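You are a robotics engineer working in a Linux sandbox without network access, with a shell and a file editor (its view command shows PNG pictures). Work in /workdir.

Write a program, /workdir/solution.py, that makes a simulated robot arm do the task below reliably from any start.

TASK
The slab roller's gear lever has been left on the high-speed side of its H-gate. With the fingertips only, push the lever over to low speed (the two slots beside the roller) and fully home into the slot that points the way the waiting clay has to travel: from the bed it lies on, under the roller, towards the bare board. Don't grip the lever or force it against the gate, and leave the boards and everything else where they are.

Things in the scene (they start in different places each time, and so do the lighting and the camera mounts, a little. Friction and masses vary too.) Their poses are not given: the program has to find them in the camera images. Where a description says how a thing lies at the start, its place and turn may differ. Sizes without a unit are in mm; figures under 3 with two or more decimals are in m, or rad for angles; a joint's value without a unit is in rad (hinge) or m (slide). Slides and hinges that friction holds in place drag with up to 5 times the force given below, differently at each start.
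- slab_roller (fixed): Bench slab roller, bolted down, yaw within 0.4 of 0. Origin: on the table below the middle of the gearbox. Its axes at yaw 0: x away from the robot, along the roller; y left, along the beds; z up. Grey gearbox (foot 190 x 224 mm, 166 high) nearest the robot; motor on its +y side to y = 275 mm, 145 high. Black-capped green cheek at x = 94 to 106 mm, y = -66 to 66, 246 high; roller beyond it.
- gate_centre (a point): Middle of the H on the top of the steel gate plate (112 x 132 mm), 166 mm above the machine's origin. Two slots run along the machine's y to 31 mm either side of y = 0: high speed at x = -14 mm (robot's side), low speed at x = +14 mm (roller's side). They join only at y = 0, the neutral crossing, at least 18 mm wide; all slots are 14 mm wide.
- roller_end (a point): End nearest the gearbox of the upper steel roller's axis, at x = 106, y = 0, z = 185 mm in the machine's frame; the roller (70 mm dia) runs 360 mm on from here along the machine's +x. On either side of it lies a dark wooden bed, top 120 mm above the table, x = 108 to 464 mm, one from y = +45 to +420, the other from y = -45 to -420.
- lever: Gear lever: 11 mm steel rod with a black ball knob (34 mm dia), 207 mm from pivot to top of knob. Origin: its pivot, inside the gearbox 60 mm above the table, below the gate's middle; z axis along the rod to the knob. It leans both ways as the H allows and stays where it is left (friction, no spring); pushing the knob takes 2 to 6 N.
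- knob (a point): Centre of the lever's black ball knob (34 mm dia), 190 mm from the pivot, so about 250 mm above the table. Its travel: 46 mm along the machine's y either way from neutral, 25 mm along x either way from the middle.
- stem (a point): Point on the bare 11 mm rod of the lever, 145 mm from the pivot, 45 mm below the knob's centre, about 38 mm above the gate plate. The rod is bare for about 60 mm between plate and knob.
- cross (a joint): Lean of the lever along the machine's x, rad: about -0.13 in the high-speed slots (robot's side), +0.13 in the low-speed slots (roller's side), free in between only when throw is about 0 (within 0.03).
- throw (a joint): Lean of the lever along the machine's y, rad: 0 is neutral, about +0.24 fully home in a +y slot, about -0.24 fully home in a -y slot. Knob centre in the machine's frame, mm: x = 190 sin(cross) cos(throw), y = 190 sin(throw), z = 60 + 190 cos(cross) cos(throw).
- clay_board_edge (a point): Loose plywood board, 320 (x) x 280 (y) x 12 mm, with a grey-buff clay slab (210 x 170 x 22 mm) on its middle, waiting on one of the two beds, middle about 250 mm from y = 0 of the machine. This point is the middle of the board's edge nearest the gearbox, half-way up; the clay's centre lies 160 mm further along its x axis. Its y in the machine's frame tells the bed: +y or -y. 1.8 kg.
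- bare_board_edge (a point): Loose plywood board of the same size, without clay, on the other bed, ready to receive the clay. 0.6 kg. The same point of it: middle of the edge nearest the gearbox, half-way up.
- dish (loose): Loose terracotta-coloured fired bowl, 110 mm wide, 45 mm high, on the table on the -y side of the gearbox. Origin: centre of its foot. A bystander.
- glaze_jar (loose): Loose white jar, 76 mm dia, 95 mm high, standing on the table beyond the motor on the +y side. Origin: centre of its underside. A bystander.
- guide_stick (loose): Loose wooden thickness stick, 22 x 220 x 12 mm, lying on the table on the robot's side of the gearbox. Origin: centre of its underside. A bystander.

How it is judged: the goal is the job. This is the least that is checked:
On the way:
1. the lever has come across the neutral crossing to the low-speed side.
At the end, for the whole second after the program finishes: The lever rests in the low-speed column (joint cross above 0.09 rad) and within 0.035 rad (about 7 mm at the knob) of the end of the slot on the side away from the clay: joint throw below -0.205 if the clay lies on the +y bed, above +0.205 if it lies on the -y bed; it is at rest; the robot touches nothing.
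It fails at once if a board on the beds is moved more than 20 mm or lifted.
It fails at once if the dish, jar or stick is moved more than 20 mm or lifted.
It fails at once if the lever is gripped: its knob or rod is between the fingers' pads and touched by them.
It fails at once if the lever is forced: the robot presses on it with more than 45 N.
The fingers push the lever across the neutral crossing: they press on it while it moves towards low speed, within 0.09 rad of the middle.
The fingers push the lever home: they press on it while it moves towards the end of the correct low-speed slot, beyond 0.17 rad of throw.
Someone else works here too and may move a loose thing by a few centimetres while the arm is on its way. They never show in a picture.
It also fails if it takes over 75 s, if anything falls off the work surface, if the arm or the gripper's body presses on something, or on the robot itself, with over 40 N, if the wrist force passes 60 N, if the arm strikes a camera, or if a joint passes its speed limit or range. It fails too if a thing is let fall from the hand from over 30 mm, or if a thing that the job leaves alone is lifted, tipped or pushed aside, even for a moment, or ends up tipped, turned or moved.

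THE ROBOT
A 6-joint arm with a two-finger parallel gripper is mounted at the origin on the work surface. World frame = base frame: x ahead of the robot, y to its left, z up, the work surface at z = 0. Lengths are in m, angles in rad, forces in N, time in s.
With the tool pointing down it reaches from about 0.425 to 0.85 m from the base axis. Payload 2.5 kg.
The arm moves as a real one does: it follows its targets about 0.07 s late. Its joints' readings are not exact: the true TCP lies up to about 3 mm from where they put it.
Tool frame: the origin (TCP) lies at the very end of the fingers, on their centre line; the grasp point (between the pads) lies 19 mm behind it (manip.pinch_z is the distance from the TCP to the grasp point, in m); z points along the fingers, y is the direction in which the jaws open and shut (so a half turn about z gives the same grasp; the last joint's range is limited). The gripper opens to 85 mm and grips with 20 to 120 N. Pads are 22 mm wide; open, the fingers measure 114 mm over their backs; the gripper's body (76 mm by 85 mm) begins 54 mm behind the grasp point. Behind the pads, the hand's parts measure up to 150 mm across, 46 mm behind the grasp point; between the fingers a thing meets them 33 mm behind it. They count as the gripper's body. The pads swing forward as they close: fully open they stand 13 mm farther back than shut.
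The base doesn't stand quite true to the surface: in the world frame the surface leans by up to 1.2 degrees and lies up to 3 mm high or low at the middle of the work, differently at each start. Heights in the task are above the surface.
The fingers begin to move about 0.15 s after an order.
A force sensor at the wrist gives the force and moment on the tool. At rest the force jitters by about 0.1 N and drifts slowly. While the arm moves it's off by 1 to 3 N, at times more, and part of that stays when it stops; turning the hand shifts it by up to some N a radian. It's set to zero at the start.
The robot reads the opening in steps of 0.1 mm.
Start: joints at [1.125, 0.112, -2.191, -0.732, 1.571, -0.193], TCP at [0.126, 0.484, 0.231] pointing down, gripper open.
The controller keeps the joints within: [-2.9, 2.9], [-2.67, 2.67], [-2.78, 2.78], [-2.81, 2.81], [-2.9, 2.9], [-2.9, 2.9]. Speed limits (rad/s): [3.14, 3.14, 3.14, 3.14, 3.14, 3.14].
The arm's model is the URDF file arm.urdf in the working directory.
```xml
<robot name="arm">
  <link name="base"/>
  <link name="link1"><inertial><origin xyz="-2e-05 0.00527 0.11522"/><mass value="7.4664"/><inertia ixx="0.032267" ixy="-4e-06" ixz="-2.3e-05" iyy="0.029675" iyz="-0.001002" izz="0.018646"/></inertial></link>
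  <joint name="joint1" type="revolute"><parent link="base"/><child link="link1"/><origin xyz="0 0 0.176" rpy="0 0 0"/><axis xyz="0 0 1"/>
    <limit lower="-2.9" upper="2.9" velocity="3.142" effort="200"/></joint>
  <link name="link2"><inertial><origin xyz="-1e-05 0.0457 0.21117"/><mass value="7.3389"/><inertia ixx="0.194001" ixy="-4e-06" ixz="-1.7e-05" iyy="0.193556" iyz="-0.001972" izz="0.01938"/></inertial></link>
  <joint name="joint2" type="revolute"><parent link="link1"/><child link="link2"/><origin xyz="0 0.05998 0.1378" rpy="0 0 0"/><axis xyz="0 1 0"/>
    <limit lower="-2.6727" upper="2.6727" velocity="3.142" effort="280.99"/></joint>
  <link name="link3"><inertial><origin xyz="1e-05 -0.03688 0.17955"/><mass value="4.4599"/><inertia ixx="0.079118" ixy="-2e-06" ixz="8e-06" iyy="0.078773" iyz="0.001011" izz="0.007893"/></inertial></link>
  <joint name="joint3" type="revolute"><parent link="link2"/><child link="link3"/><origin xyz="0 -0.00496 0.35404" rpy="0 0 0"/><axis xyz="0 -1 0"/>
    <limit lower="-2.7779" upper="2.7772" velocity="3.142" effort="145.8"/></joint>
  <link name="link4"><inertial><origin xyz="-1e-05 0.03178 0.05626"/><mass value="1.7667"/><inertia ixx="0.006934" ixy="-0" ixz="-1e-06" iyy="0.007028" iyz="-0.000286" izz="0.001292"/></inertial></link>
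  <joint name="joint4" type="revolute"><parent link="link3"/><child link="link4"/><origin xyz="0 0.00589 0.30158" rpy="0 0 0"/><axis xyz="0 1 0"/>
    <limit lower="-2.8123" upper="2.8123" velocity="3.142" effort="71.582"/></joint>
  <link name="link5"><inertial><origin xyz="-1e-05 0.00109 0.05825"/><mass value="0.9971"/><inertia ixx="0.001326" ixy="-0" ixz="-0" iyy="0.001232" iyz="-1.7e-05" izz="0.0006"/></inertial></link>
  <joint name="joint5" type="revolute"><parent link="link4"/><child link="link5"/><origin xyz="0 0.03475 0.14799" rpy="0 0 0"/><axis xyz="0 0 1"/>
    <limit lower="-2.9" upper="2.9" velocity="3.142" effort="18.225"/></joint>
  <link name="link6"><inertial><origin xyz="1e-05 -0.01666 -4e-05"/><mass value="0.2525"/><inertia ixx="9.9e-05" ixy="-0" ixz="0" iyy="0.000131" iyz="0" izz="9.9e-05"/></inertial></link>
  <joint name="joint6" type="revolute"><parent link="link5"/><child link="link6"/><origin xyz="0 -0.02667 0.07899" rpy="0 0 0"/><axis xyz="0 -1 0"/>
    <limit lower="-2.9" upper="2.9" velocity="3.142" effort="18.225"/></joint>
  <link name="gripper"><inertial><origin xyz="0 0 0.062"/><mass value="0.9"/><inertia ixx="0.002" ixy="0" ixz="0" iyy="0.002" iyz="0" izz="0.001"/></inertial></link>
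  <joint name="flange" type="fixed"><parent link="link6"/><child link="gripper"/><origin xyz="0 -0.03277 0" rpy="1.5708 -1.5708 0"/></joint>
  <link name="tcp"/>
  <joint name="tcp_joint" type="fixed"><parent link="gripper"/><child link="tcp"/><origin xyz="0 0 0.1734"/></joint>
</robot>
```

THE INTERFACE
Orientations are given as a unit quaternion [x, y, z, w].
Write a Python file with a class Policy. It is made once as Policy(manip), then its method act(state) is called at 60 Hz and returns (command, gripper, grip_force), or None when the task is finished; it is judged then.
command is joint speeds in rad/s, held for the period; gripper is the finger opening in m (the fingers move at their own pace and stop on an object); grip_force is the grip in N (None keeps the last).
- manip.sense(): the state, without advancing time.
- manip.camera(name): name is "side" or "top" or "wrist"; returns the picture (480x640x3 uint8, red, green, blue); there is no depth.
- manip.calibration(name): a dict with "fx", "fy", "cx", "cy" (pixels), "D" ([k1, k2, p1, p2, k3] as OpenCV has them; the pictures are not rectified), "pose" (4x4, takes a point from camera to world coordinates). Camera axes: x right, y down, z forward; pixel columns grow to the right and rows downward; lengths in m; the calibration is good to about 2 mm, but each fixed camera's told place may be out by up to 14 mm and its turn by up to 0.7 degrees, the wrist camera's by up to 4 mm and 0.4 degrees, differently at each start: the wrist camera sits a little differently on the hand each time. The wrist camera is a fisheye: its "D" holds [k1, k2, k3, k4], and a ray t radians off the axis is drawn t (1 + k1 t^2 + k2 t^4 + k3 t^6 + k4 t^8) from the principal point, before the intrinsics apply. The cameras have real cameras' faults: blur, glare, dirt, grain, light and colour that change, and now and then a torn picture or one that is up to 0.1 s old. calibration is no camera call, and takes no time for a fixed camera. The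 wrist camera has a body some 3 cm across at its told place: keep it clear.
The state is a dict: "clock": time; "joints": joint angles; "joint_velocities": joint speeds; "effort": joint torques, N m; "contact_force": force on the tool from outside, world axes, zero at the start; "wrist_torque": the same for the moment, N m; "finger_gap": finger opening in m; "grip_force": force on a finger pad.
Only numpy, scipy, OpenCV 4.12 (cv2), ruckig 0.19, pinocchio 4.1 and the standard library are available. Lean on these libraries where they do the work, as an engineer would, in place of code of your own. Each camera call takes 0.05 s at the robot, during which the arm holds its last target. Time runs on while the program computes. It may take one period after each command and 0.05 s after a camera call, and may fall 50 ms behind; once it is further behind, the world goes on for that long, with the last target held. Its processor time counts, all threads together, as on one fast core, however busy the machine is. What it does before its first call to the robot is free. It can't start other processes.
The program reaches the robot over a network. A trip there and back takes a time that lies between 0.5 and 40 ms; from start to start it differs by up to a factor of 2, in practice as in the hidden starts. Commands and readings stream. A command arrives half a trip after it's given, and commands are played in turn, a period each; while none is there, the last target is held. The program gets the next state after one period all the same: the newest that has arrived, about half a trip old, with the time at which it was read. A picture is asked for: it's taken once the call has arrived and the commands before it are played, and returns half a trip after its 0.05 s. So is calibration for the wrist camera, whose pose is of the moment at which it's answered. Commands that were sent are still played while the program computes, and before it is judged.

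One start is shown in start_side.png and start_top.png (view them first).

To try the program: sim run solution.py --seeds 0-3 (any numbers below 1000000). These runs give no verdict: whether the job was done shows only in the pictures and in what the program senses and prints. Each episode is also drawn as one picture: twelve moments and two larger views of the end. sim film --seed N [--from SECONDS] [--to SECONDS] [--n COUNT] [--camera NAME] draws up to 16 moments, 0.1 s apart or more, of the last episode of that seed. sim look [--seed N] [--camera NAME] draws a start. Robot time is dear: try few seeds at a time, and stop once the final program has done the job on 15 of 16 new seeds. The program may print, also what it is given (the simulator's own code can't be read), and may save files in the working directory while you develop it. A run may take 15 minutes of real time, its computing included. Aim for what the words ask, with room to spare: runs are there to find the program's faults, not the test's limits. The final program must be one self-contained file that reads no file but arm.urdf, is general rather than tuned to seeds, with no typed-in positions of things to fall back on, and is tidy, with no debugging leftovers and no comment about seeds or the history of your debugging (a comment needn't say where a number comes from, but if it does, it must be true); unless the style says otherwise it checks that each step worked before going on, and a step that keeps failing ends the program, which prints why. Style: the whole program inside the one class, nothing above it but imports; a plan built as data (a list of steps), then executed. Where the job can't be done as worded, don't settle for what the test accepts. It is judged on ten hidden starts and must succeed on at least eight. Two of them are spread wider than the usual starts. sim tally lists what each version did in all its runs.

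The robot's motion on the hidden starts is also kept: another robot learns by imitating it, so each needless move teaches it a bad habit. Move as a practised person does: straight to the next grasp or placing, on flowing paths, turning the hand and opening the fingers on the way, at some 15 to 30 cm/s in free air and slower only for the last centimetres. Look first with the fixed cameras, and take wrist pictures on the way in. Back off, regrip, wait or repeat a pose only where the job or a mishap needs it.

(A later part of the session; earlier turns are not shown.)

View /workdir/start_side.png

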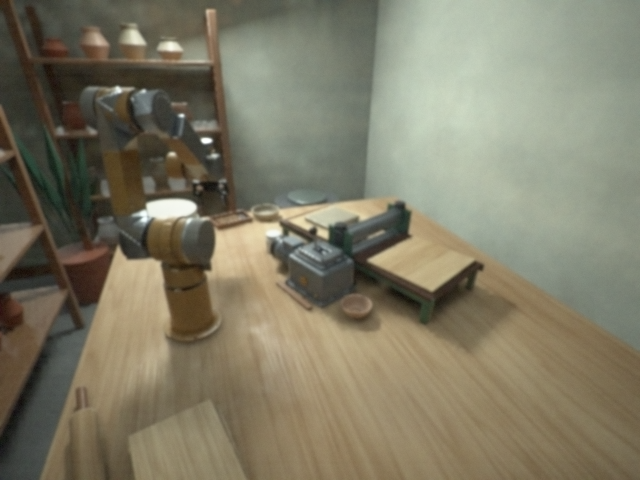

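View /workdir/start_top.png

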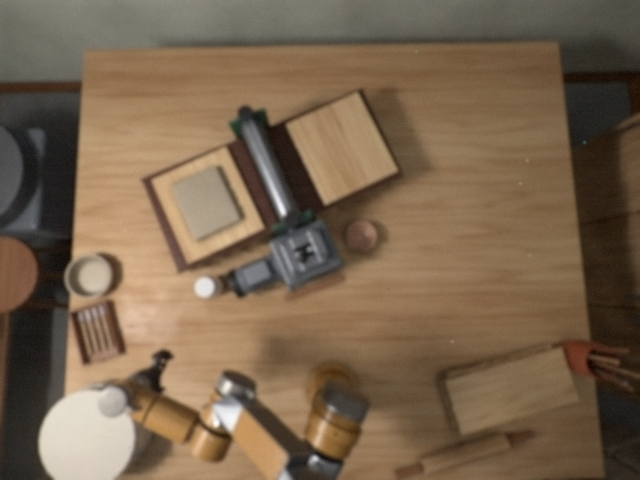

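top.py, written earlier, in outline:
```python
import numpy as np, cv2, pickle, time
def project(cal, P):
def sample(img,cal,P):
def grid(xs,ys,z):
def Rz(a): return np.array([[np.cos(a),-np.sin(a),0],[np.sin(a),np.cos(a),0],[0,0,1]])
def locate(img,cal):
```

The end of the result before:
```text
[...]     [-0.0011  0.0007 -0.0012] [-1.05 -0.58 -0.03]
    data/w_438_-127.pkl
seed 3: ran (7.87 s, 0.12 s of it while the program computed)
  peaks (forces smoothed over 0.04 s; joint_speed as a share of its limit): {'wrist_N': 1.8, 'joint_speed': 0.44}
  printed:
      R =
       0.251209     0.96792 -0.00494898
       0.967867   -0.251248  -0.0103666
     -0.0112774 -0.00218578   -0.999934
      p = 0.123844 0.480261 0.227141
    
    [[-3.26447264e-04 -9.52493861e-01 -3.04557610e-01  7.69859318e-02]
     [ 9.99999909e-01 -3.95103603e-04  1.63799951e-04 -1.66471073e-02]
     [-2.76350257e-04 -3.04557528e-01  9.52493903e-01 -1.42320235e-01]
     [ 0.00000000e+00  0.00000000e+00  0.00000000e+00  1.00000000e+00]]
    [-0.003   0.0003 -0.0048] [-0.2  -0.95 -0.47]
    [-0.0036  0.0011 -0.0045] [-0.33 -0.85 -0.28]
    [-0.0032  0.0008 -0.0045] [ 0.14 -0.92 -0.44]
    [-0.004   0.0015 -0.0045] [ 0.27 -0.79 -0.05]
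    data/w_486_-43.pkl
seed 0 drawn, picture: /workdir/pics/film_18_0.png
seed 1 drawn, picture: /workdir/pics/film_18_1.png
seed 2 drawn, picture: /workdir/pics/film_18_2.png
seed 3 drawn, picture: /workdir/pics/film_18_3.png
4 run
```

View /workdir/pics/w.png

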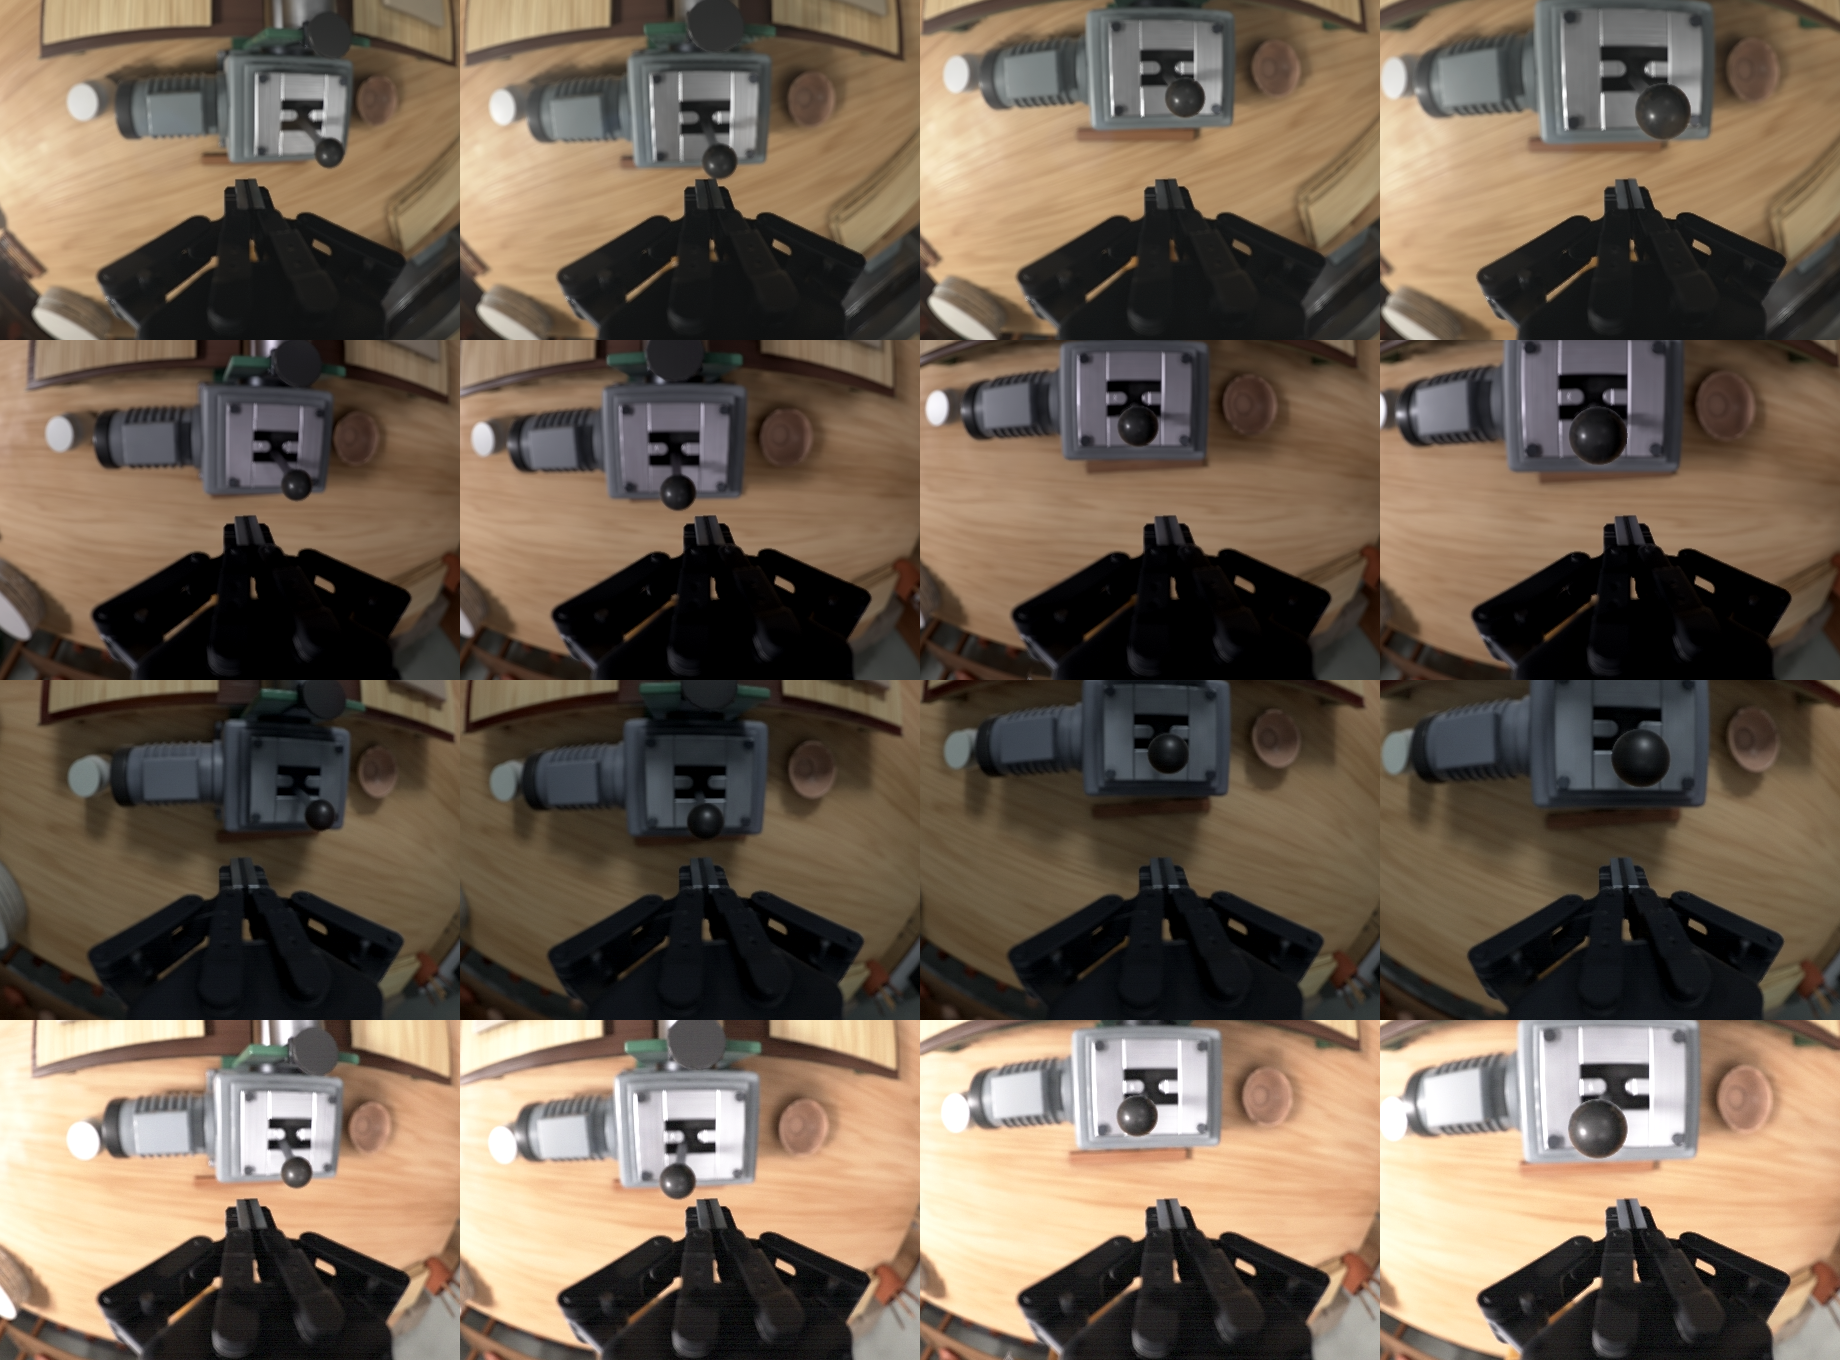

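```bash
cd /workdir; cat > rect.py <<'E'
import pickle,glob,cv2,numpy as np
from top import grid,Rz
np.set_printoptions(precision=4,suppress=True,linewidth=160)
def project(cal,P):
    T=cal['pose']; c=(P-T[:3,3])@T[:3,:3]; r=np.hypot(c[...,0],c[...,1])+1e-9; t=np.arctan2(r,c[...,2])
    d=t*np.polyval([*cal['D'][::-1],1],t*t)
    return c[...,:2]*(d/r)[...,None]*[cal['fx'],cal['fy']]+[cal['cx'],cal['cy']]
R=[]
for f in sorted(glob.glob('data/w_*')):
    D=pickle.load(open(f,'rb')); row=[]
    for im,cal,st in D['v'][1:]:
        P=grid(-np.arange(-.09,.09,.0004),-np.arange(-.09,.09,.0004),.166)@Rz(D['yaw']).T+D['o']
        a=cv2.remap(im,project(cal,P).astype(np.float32),None,cv2.INTER_CUBIC); row.append(cv2.convertScaleAbs(a,alpha=230/np.percentile(a,97)))
    a=cv2.resize(im[265:355,305:395],None,fx=5,fy=5,interpolation=cv2.INTER_CUBIC); row.append((255*(a/a.max())**.6).astype(np.uint8))
    R.append(np.hstack(row))
cv2.imwrite('pics/w.png',np.vstack(R)[...,::-1])
L=D['log']
for i in list(range(0,30,3))+list(range(30,len(L),10)): print(i,round(L[i][0]['clock'],3),L[i][0]['joints']-L[i][1],(L[i][1]-L[max(i-1,0)][1])[:3]*60,L[i][0]['contact_force'].round(1),L[i][0]['finger_gap'])
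E
python3 rect.py
```

View /workdir/pics/w.png

View /workdir/pics/film_18_2.png

```text
0 0.0 [ 0.  0. -0. -0.  0.  0.] [0. 0. 0.] [0. 0. 0.] 0.085375
3 0.283 [ 0.0005  0.0011 -0.0012 -0.0023  0.      0.0005] [-0.0159 -0.0387  0.0393] [ 0.  -0.2  0. ] 0.085375
6 0.333 [ 0.0023  0.0055 -0.0057 -0.0111  0.      0.0023] [-0.0473 -0.114   0.1185] [-0.1  0.  -0.1] 0.085375
9 0.383 [ 0.0059  0.0138 -0.015  -0.0288  0.0001  0.0059] [-0.0868 -0.2028  0.2218] [-0.2 -0.2 -0.3] 0.085375
12 0.433 [ 0.011   0.0245 -0.0272 -0.0514  0.0003  0.0109] [-0.1271 -0.2831  0.3358] [-0.9 -0.2 -1.1] 0.084875
15 0.483 [ 0.016   0.0344 -0.0399 -0.0742  0.0003  0.0152] [-0.1629 -0.338   0.4487] [-0.3 -0.  -1.4] 0.07875
18 0.533 [ 0.0204  0.0414 -0.0529 -0.0948  0.0005  0.0196] [-0.1898 -0.359   0.5489] [-0.7  0.8 -2.3] 0.072125
21 0.583 [ 0.0239  0.0445 -0.0652 -0.1103  0.0006  0.0229] [-0.2051 -0.346   0.6249] [-2.1  0.3 -1.9] 0.065125
24 0.633 [ 0.026   0.0433 -0.0748 -0.119   0.0007  0.025 ] [-0.2076 -0.3061  0.6659] [-1.   0.9 -1.7] 0.057875
27 0.683 [ 0.0265  0.0385 -0.0799 -0.1207  0.0007  0.0256] [-0.1972 -0.2502  0.6642] [-1.9  0.6 -0.5] 0.050375
30 0.733 [ 0.0253  0.0314 -0.0798 -0.1153  0.0008  0.0247] [-0.1753 -0.1895  0.6164] [-1.1 -0.5 -0.4] 0.042625
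40 0.9 [ 0.0127  0.0075 -0.0427 -0.0601  0.0009  0.013 ] [-0.0557 -0.0386  0.2141] [-0.2 -0.4  0.7] 0.01625
50 1.067 [ 0.0008 -0.0018  0.0007 -0.0081  0.0005  0.0016] [0. 0. 0.] [0.2 0.4 0.8] 0.0
60 1.233 [ 0.0003 -0.0014  0.0032 -0.0037  0.0003  0.0003] [0. 0. 0.] [ 0.  -0.1 -0.4] 0.0
70 1.4 [ 0.0008 -0.0009  0.0058 -0.0038  0.0003  0.0001] [-0.0172 -0.0162 -0.0162] [-0.1  0.4 -0.3] 0.0
80 1.567 [ 0.017   0.016   0.0228 -0.0038  0.0003 -0.0022] [-0.2121 -0.1928 -0.1899] [-0.9  1.   0.1] 0.0
90 1.733 [ 0.0532  0.0464  0.0495 -0.0058  0.0007 -0.0046] [-0.5471 -0.4397 -0.4054] [ 0.1  1.7 -0.3] 0.0
100 1.9 [ 0.1016  0.0694  0.0663 -0.0146  0.0007  0.0011] [-0.9574 -0.5901 -0.4849] [0.1 0.7 0.1] 0.0
110 2.067 [ 0.1516  0.0664  0.0584 -0.0202  0.0006  0.018 ] [-1.3329 -0.4802 -0.3538] [ 0.5 -0.1 -0.6] 0.0
120 2.233 [ 0.1807  0.0246  0.0288 -0.0101  0.0001  0.0292] [-1.4678 -0.072  -0.0799] [0.9 0.7 0.5] 0.0
130 2.4 [ 0.1675 -0.0351 -0.0077  0.0134 -0.0006  0.0198] [-1.255   0.3764  0.2084] [ 2.2 -1.1 -1.3] 0.0
140 2.567 [ 0.1224 -0.0718 -0.0378  0.0215 -0.0015 -0.0016] [-0.861   0.5546  0.3824] [ 2.6 -2.3  0.7] 0.0
150 2.733 [ 0.0724 -0.0666 -0.0429  0.013  -0.0024 -0.0153] [-0.4833  0.4457  0.3579] [ 4.1 -1.9 -1.8] 0.0
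160 2.9 [ 0.0321 -0.0387 -0.0261  0.0035 -0.0028 -0.0128] [-0.1941  0.2114  0.1847] [ 3.8 -4.   0.3] 0.0
170 3.067 [ 0.0063 -0.0109 -0.0031 -0.0018 -0.0016 -0.0042] [-0.0223  0.0255  0.0229] [ 3.3 -3.   0. ] 0.0
180 3.233 [ 0.0003 -0.0016  0.0058 -0.0037 -0.0005 -0.0004] [ 0.  0. -0.] [ 2.8 -2.8 -0.2] 0.0
190 3.4 [ 0.0003 -0.0016  0.0062 -0.004  -0.0003 -0.0001] [ 0.  0. -0.] [ 2.4 -2.6  0.1] 0.0
200 3.7 [ 0.0086 -0.0031  0.008  -0.0003 -0.      0.0083] [-0.1689  0.058  -0.0233] [ 2.3 -2.5 -0.1] 0.0
210 3.867 [ 0.0508 -0.0213  0.013   0.0187  0.0006  0.0484] [-0.4605  0.2094 -0.0187] [ 3.  -0.8  0.3] 0.0
220 4.033 [ 0.0464 -0.0252  0.0067  0.0184  0.0002  0.0463] [-0.2691  0.16    0.0243] [ 2.  -2.6  0.6] 0.0
230 4.2 [ 0.0045 -0.0019  0.0052 -0.0005 -0.0002  0.0082] [-0. -0. -0.] [ 3.2 -4.5 -0.3] 0.0
240 4.367 [-0.0008  0.0011  0.0073 -0.0049  0.0002  0.0005] [0. 0. 0.] [ 2.4 -2.6 -0.1] 0.0
250 4.667 [ 0.0002  0.0009  0.0078 -0.0047  0.0002  0.0002] [-0.0074 -0.0211 -0.0267] [ 2.5 -2.8 -0.2] 0.0
260 4.833 [0.0168 0.0445 0.0626 0.0052 0.0004 0.0154] [-0.1907 -0.5169 -0.6208] [ 4.3 -2.4  0.2] 0.0
270 5.0 [0.0271 0.0655 0.0809 0.0035 0.0002 0.0247] [-0.1608 -0.3991 -0.4291] [ 3.6 -3.2 -0.2] 0.0
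280 5.167 [ 0.0051  0.0046  0.0156 -0.0032  0.      0.004 ] [ 0. -0.  0.] [ 0.6 -3.9 -0.8] 0.0
290 5.333 [ 0.0009 -0.0026  0.0077 -0.0044  0.0002  0.0001] [-0. -0.  0.] [ 2.6 -2.4 -0.2] 0.0
300 5.633 [ 0.0004 -0.0009  0.009  -0.0024  0.0002  0.    ] [-0.      0.0315 -0.0523] [ 2.6 -2.7 -0. ] 0.0
310 5.8 [ 0.0003 -0.0337  0.0553  0.0718  0.0002  0.    ] [ 0.      0.3822 -0.4925] [ 2.9 -2.6  1.8] 0.0
320 5.967 [ 0.0002 -0.0505  0.0574  0.0923  0.0002  0.    ] [ 0.      0.2954 -0.2591] [ 3.9 -2.6  1.5] 0.0
330 6.133 [-0.0002 -0.0016  0.0094  0.0066  0.0002  0.    ] [0. 0. 0.] [ 2.1 -2.9 -1.8] 0.0
340 6.3 [-0.0002  0.0018  0.0072 -0.0048  0.0002  0.    ] [0. 0. 0.] [ 2.3 -2.9 -0.1] 0.0
```

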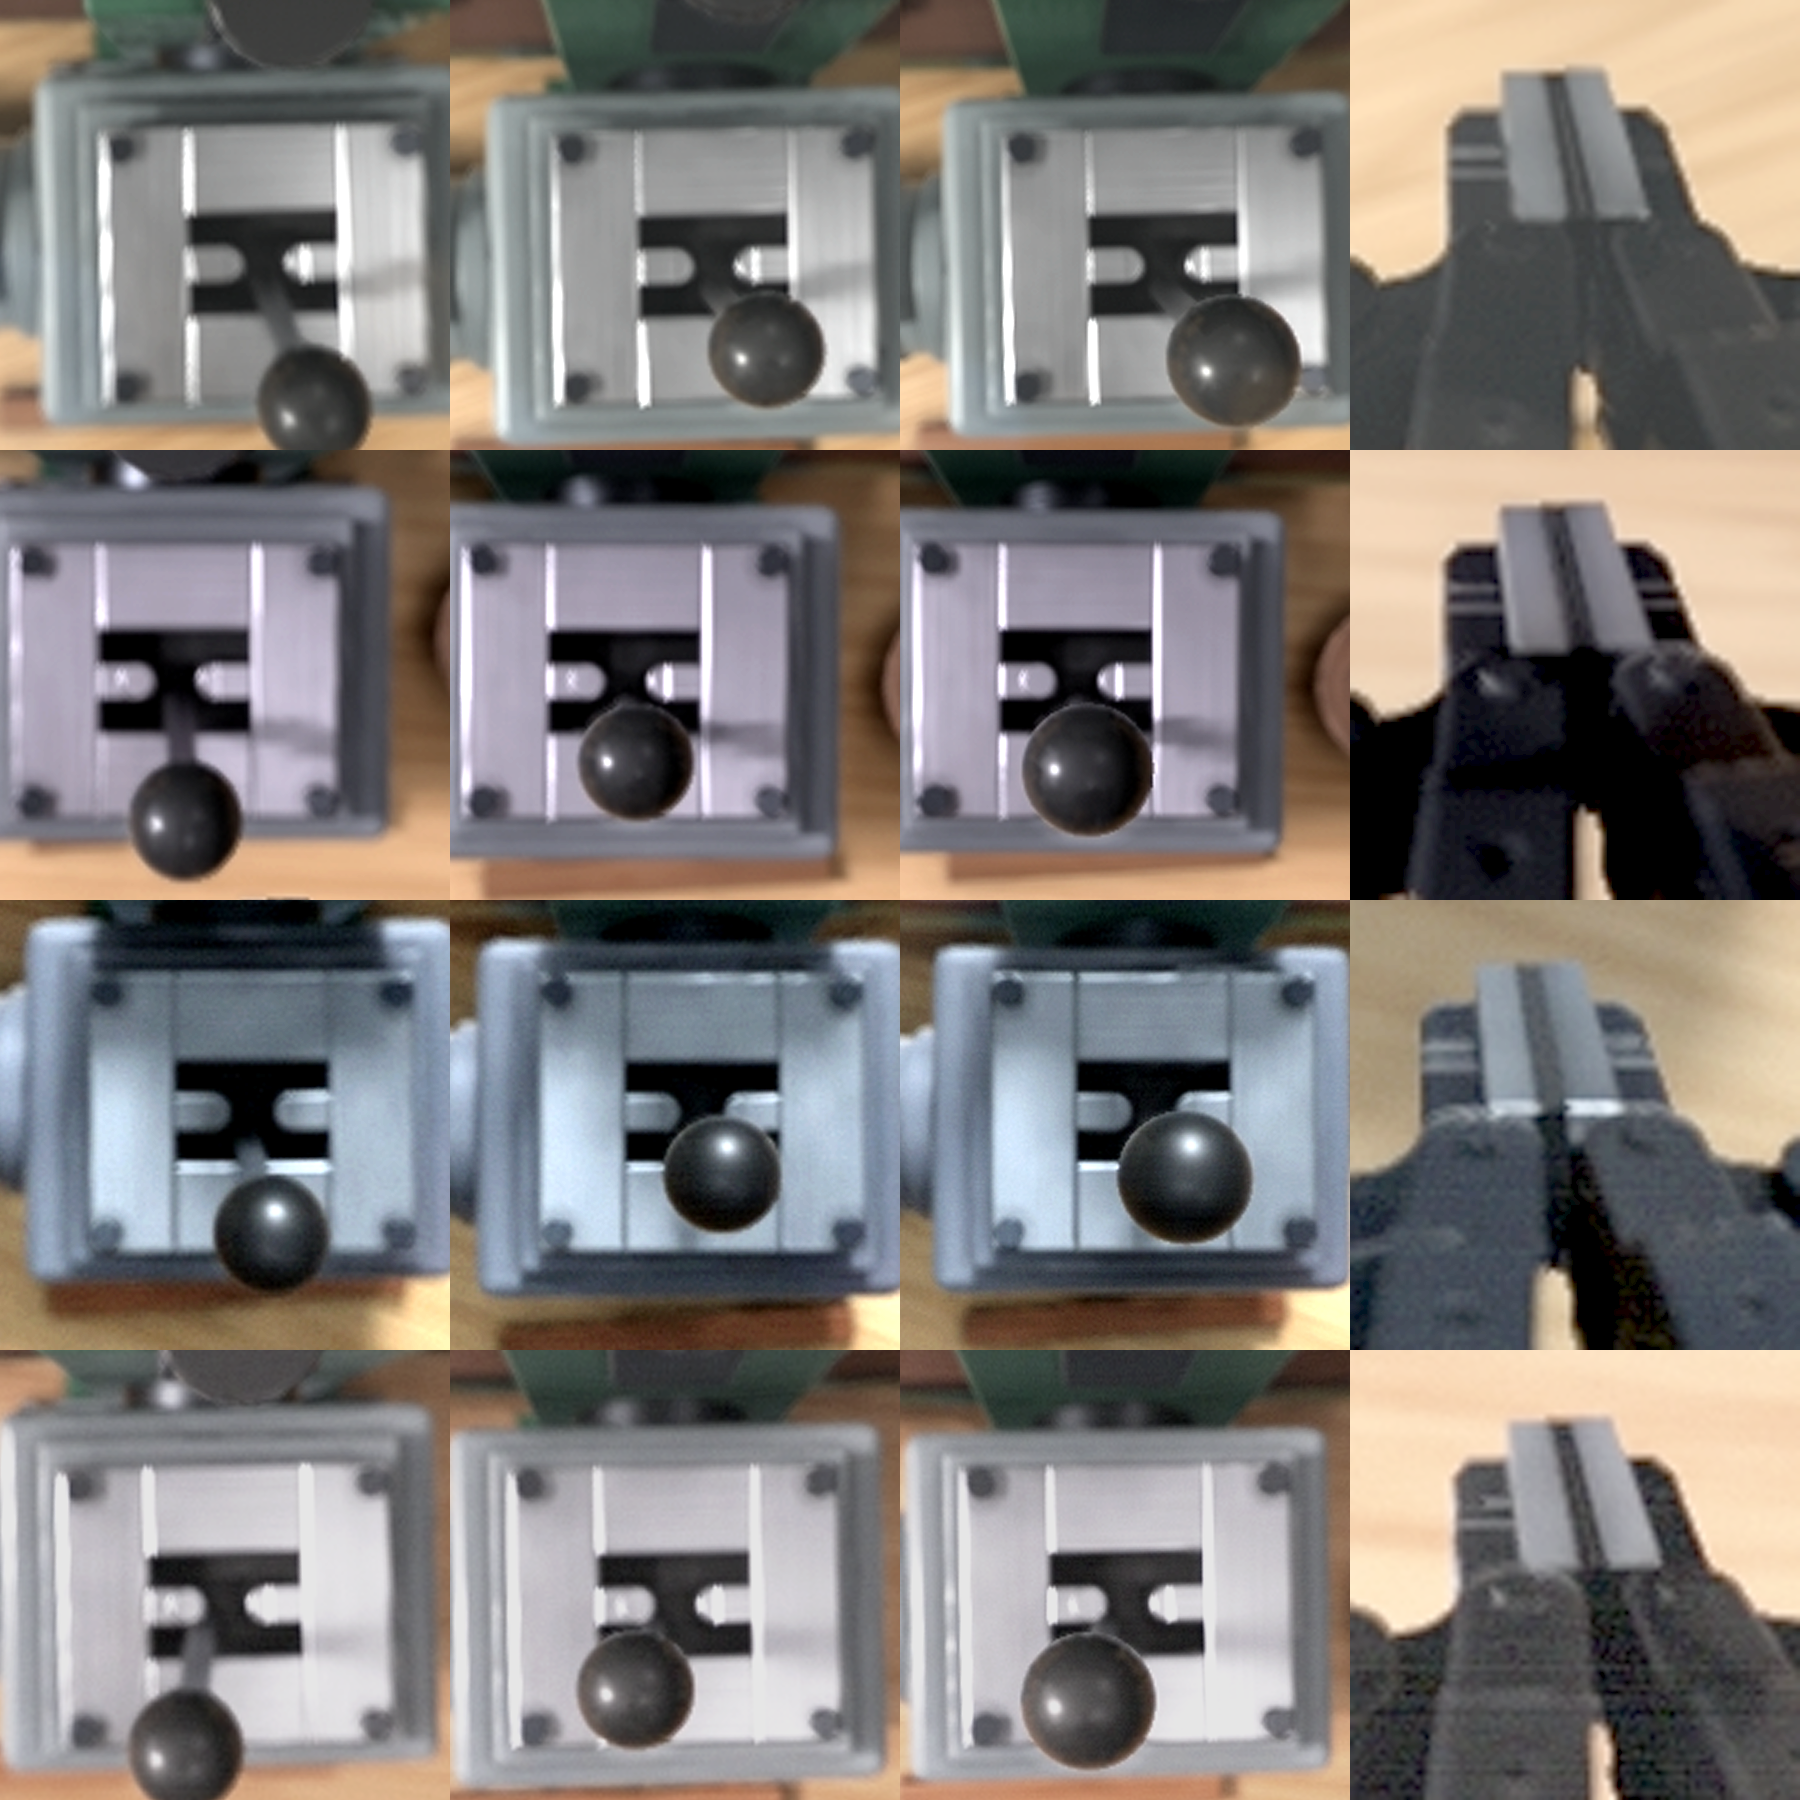

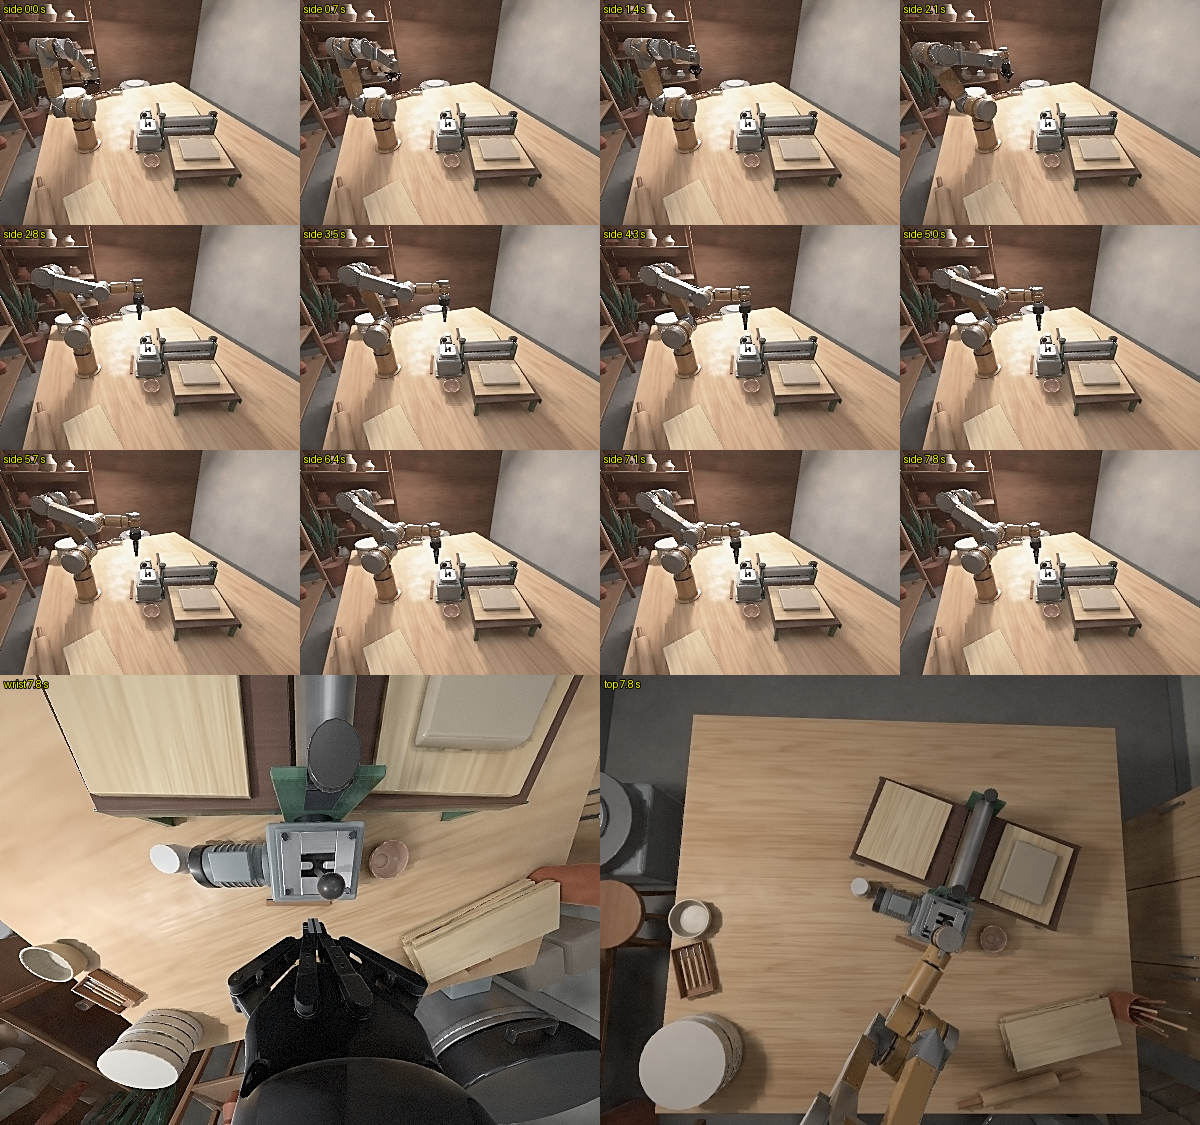

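```bash
cd /workdir; cat > fing.py <<'E'
import pickle,cv2,numpy as np
def project(cal,T,P):
    c=(P-T[:3,3])@T[:3,:3]; r=np.hypot(c[...,0],c[...,1])+1e-9; t=np.arctan2(r,c[...,2])
    d=t*np.polyval([*cal['D'][::-1],1],t*t)
    return c[...,:2]*(d/r)[...,None]*[cal['fx'],cal['fy']]+[cal['cx'],cal['cy']]
T=np.array([[-3.3e-4,-.9525,-.30456,.07698],[1,-3.9e-4,1.5e-4,-.01665],[-2.6e-4,-.30456,.9525,-.14232],[0,0,0,1]])
O=[]
for i in range(10):
    d=pickle.load(open(f'data/s{i}.pkl','rb')); a=d['wrist'][270:350,230:470]
    a=cv2.resize(a,None,fx=4,fy=4,interpolation=cv2.INTER_CUBIC); a=(255*(a/a.max())**.7).astype(np.uint8)
    for s in(1,-1):
      for x in(.011,-.011):
        for y in(.0427,.0497):
          for z in(-.013,-.0505):
            u=(project(d['wrist_cal'],T,np.array([[x,s*y,z]]))[0]-[230,270]+.5)*4; cv2.circle(a,tuple(u.astype(int).tolist()),2,(255,0,0) if x>0 else (0,255,0),-1)
    O.append(a)
cv2.imwrite('pics/w.png',np.vstack([np.hstack(O[i:i+2]) for i in range(0,10,2)])[...,::-1])
E
python3 fing.py
```

View /workdir/pics/w.png

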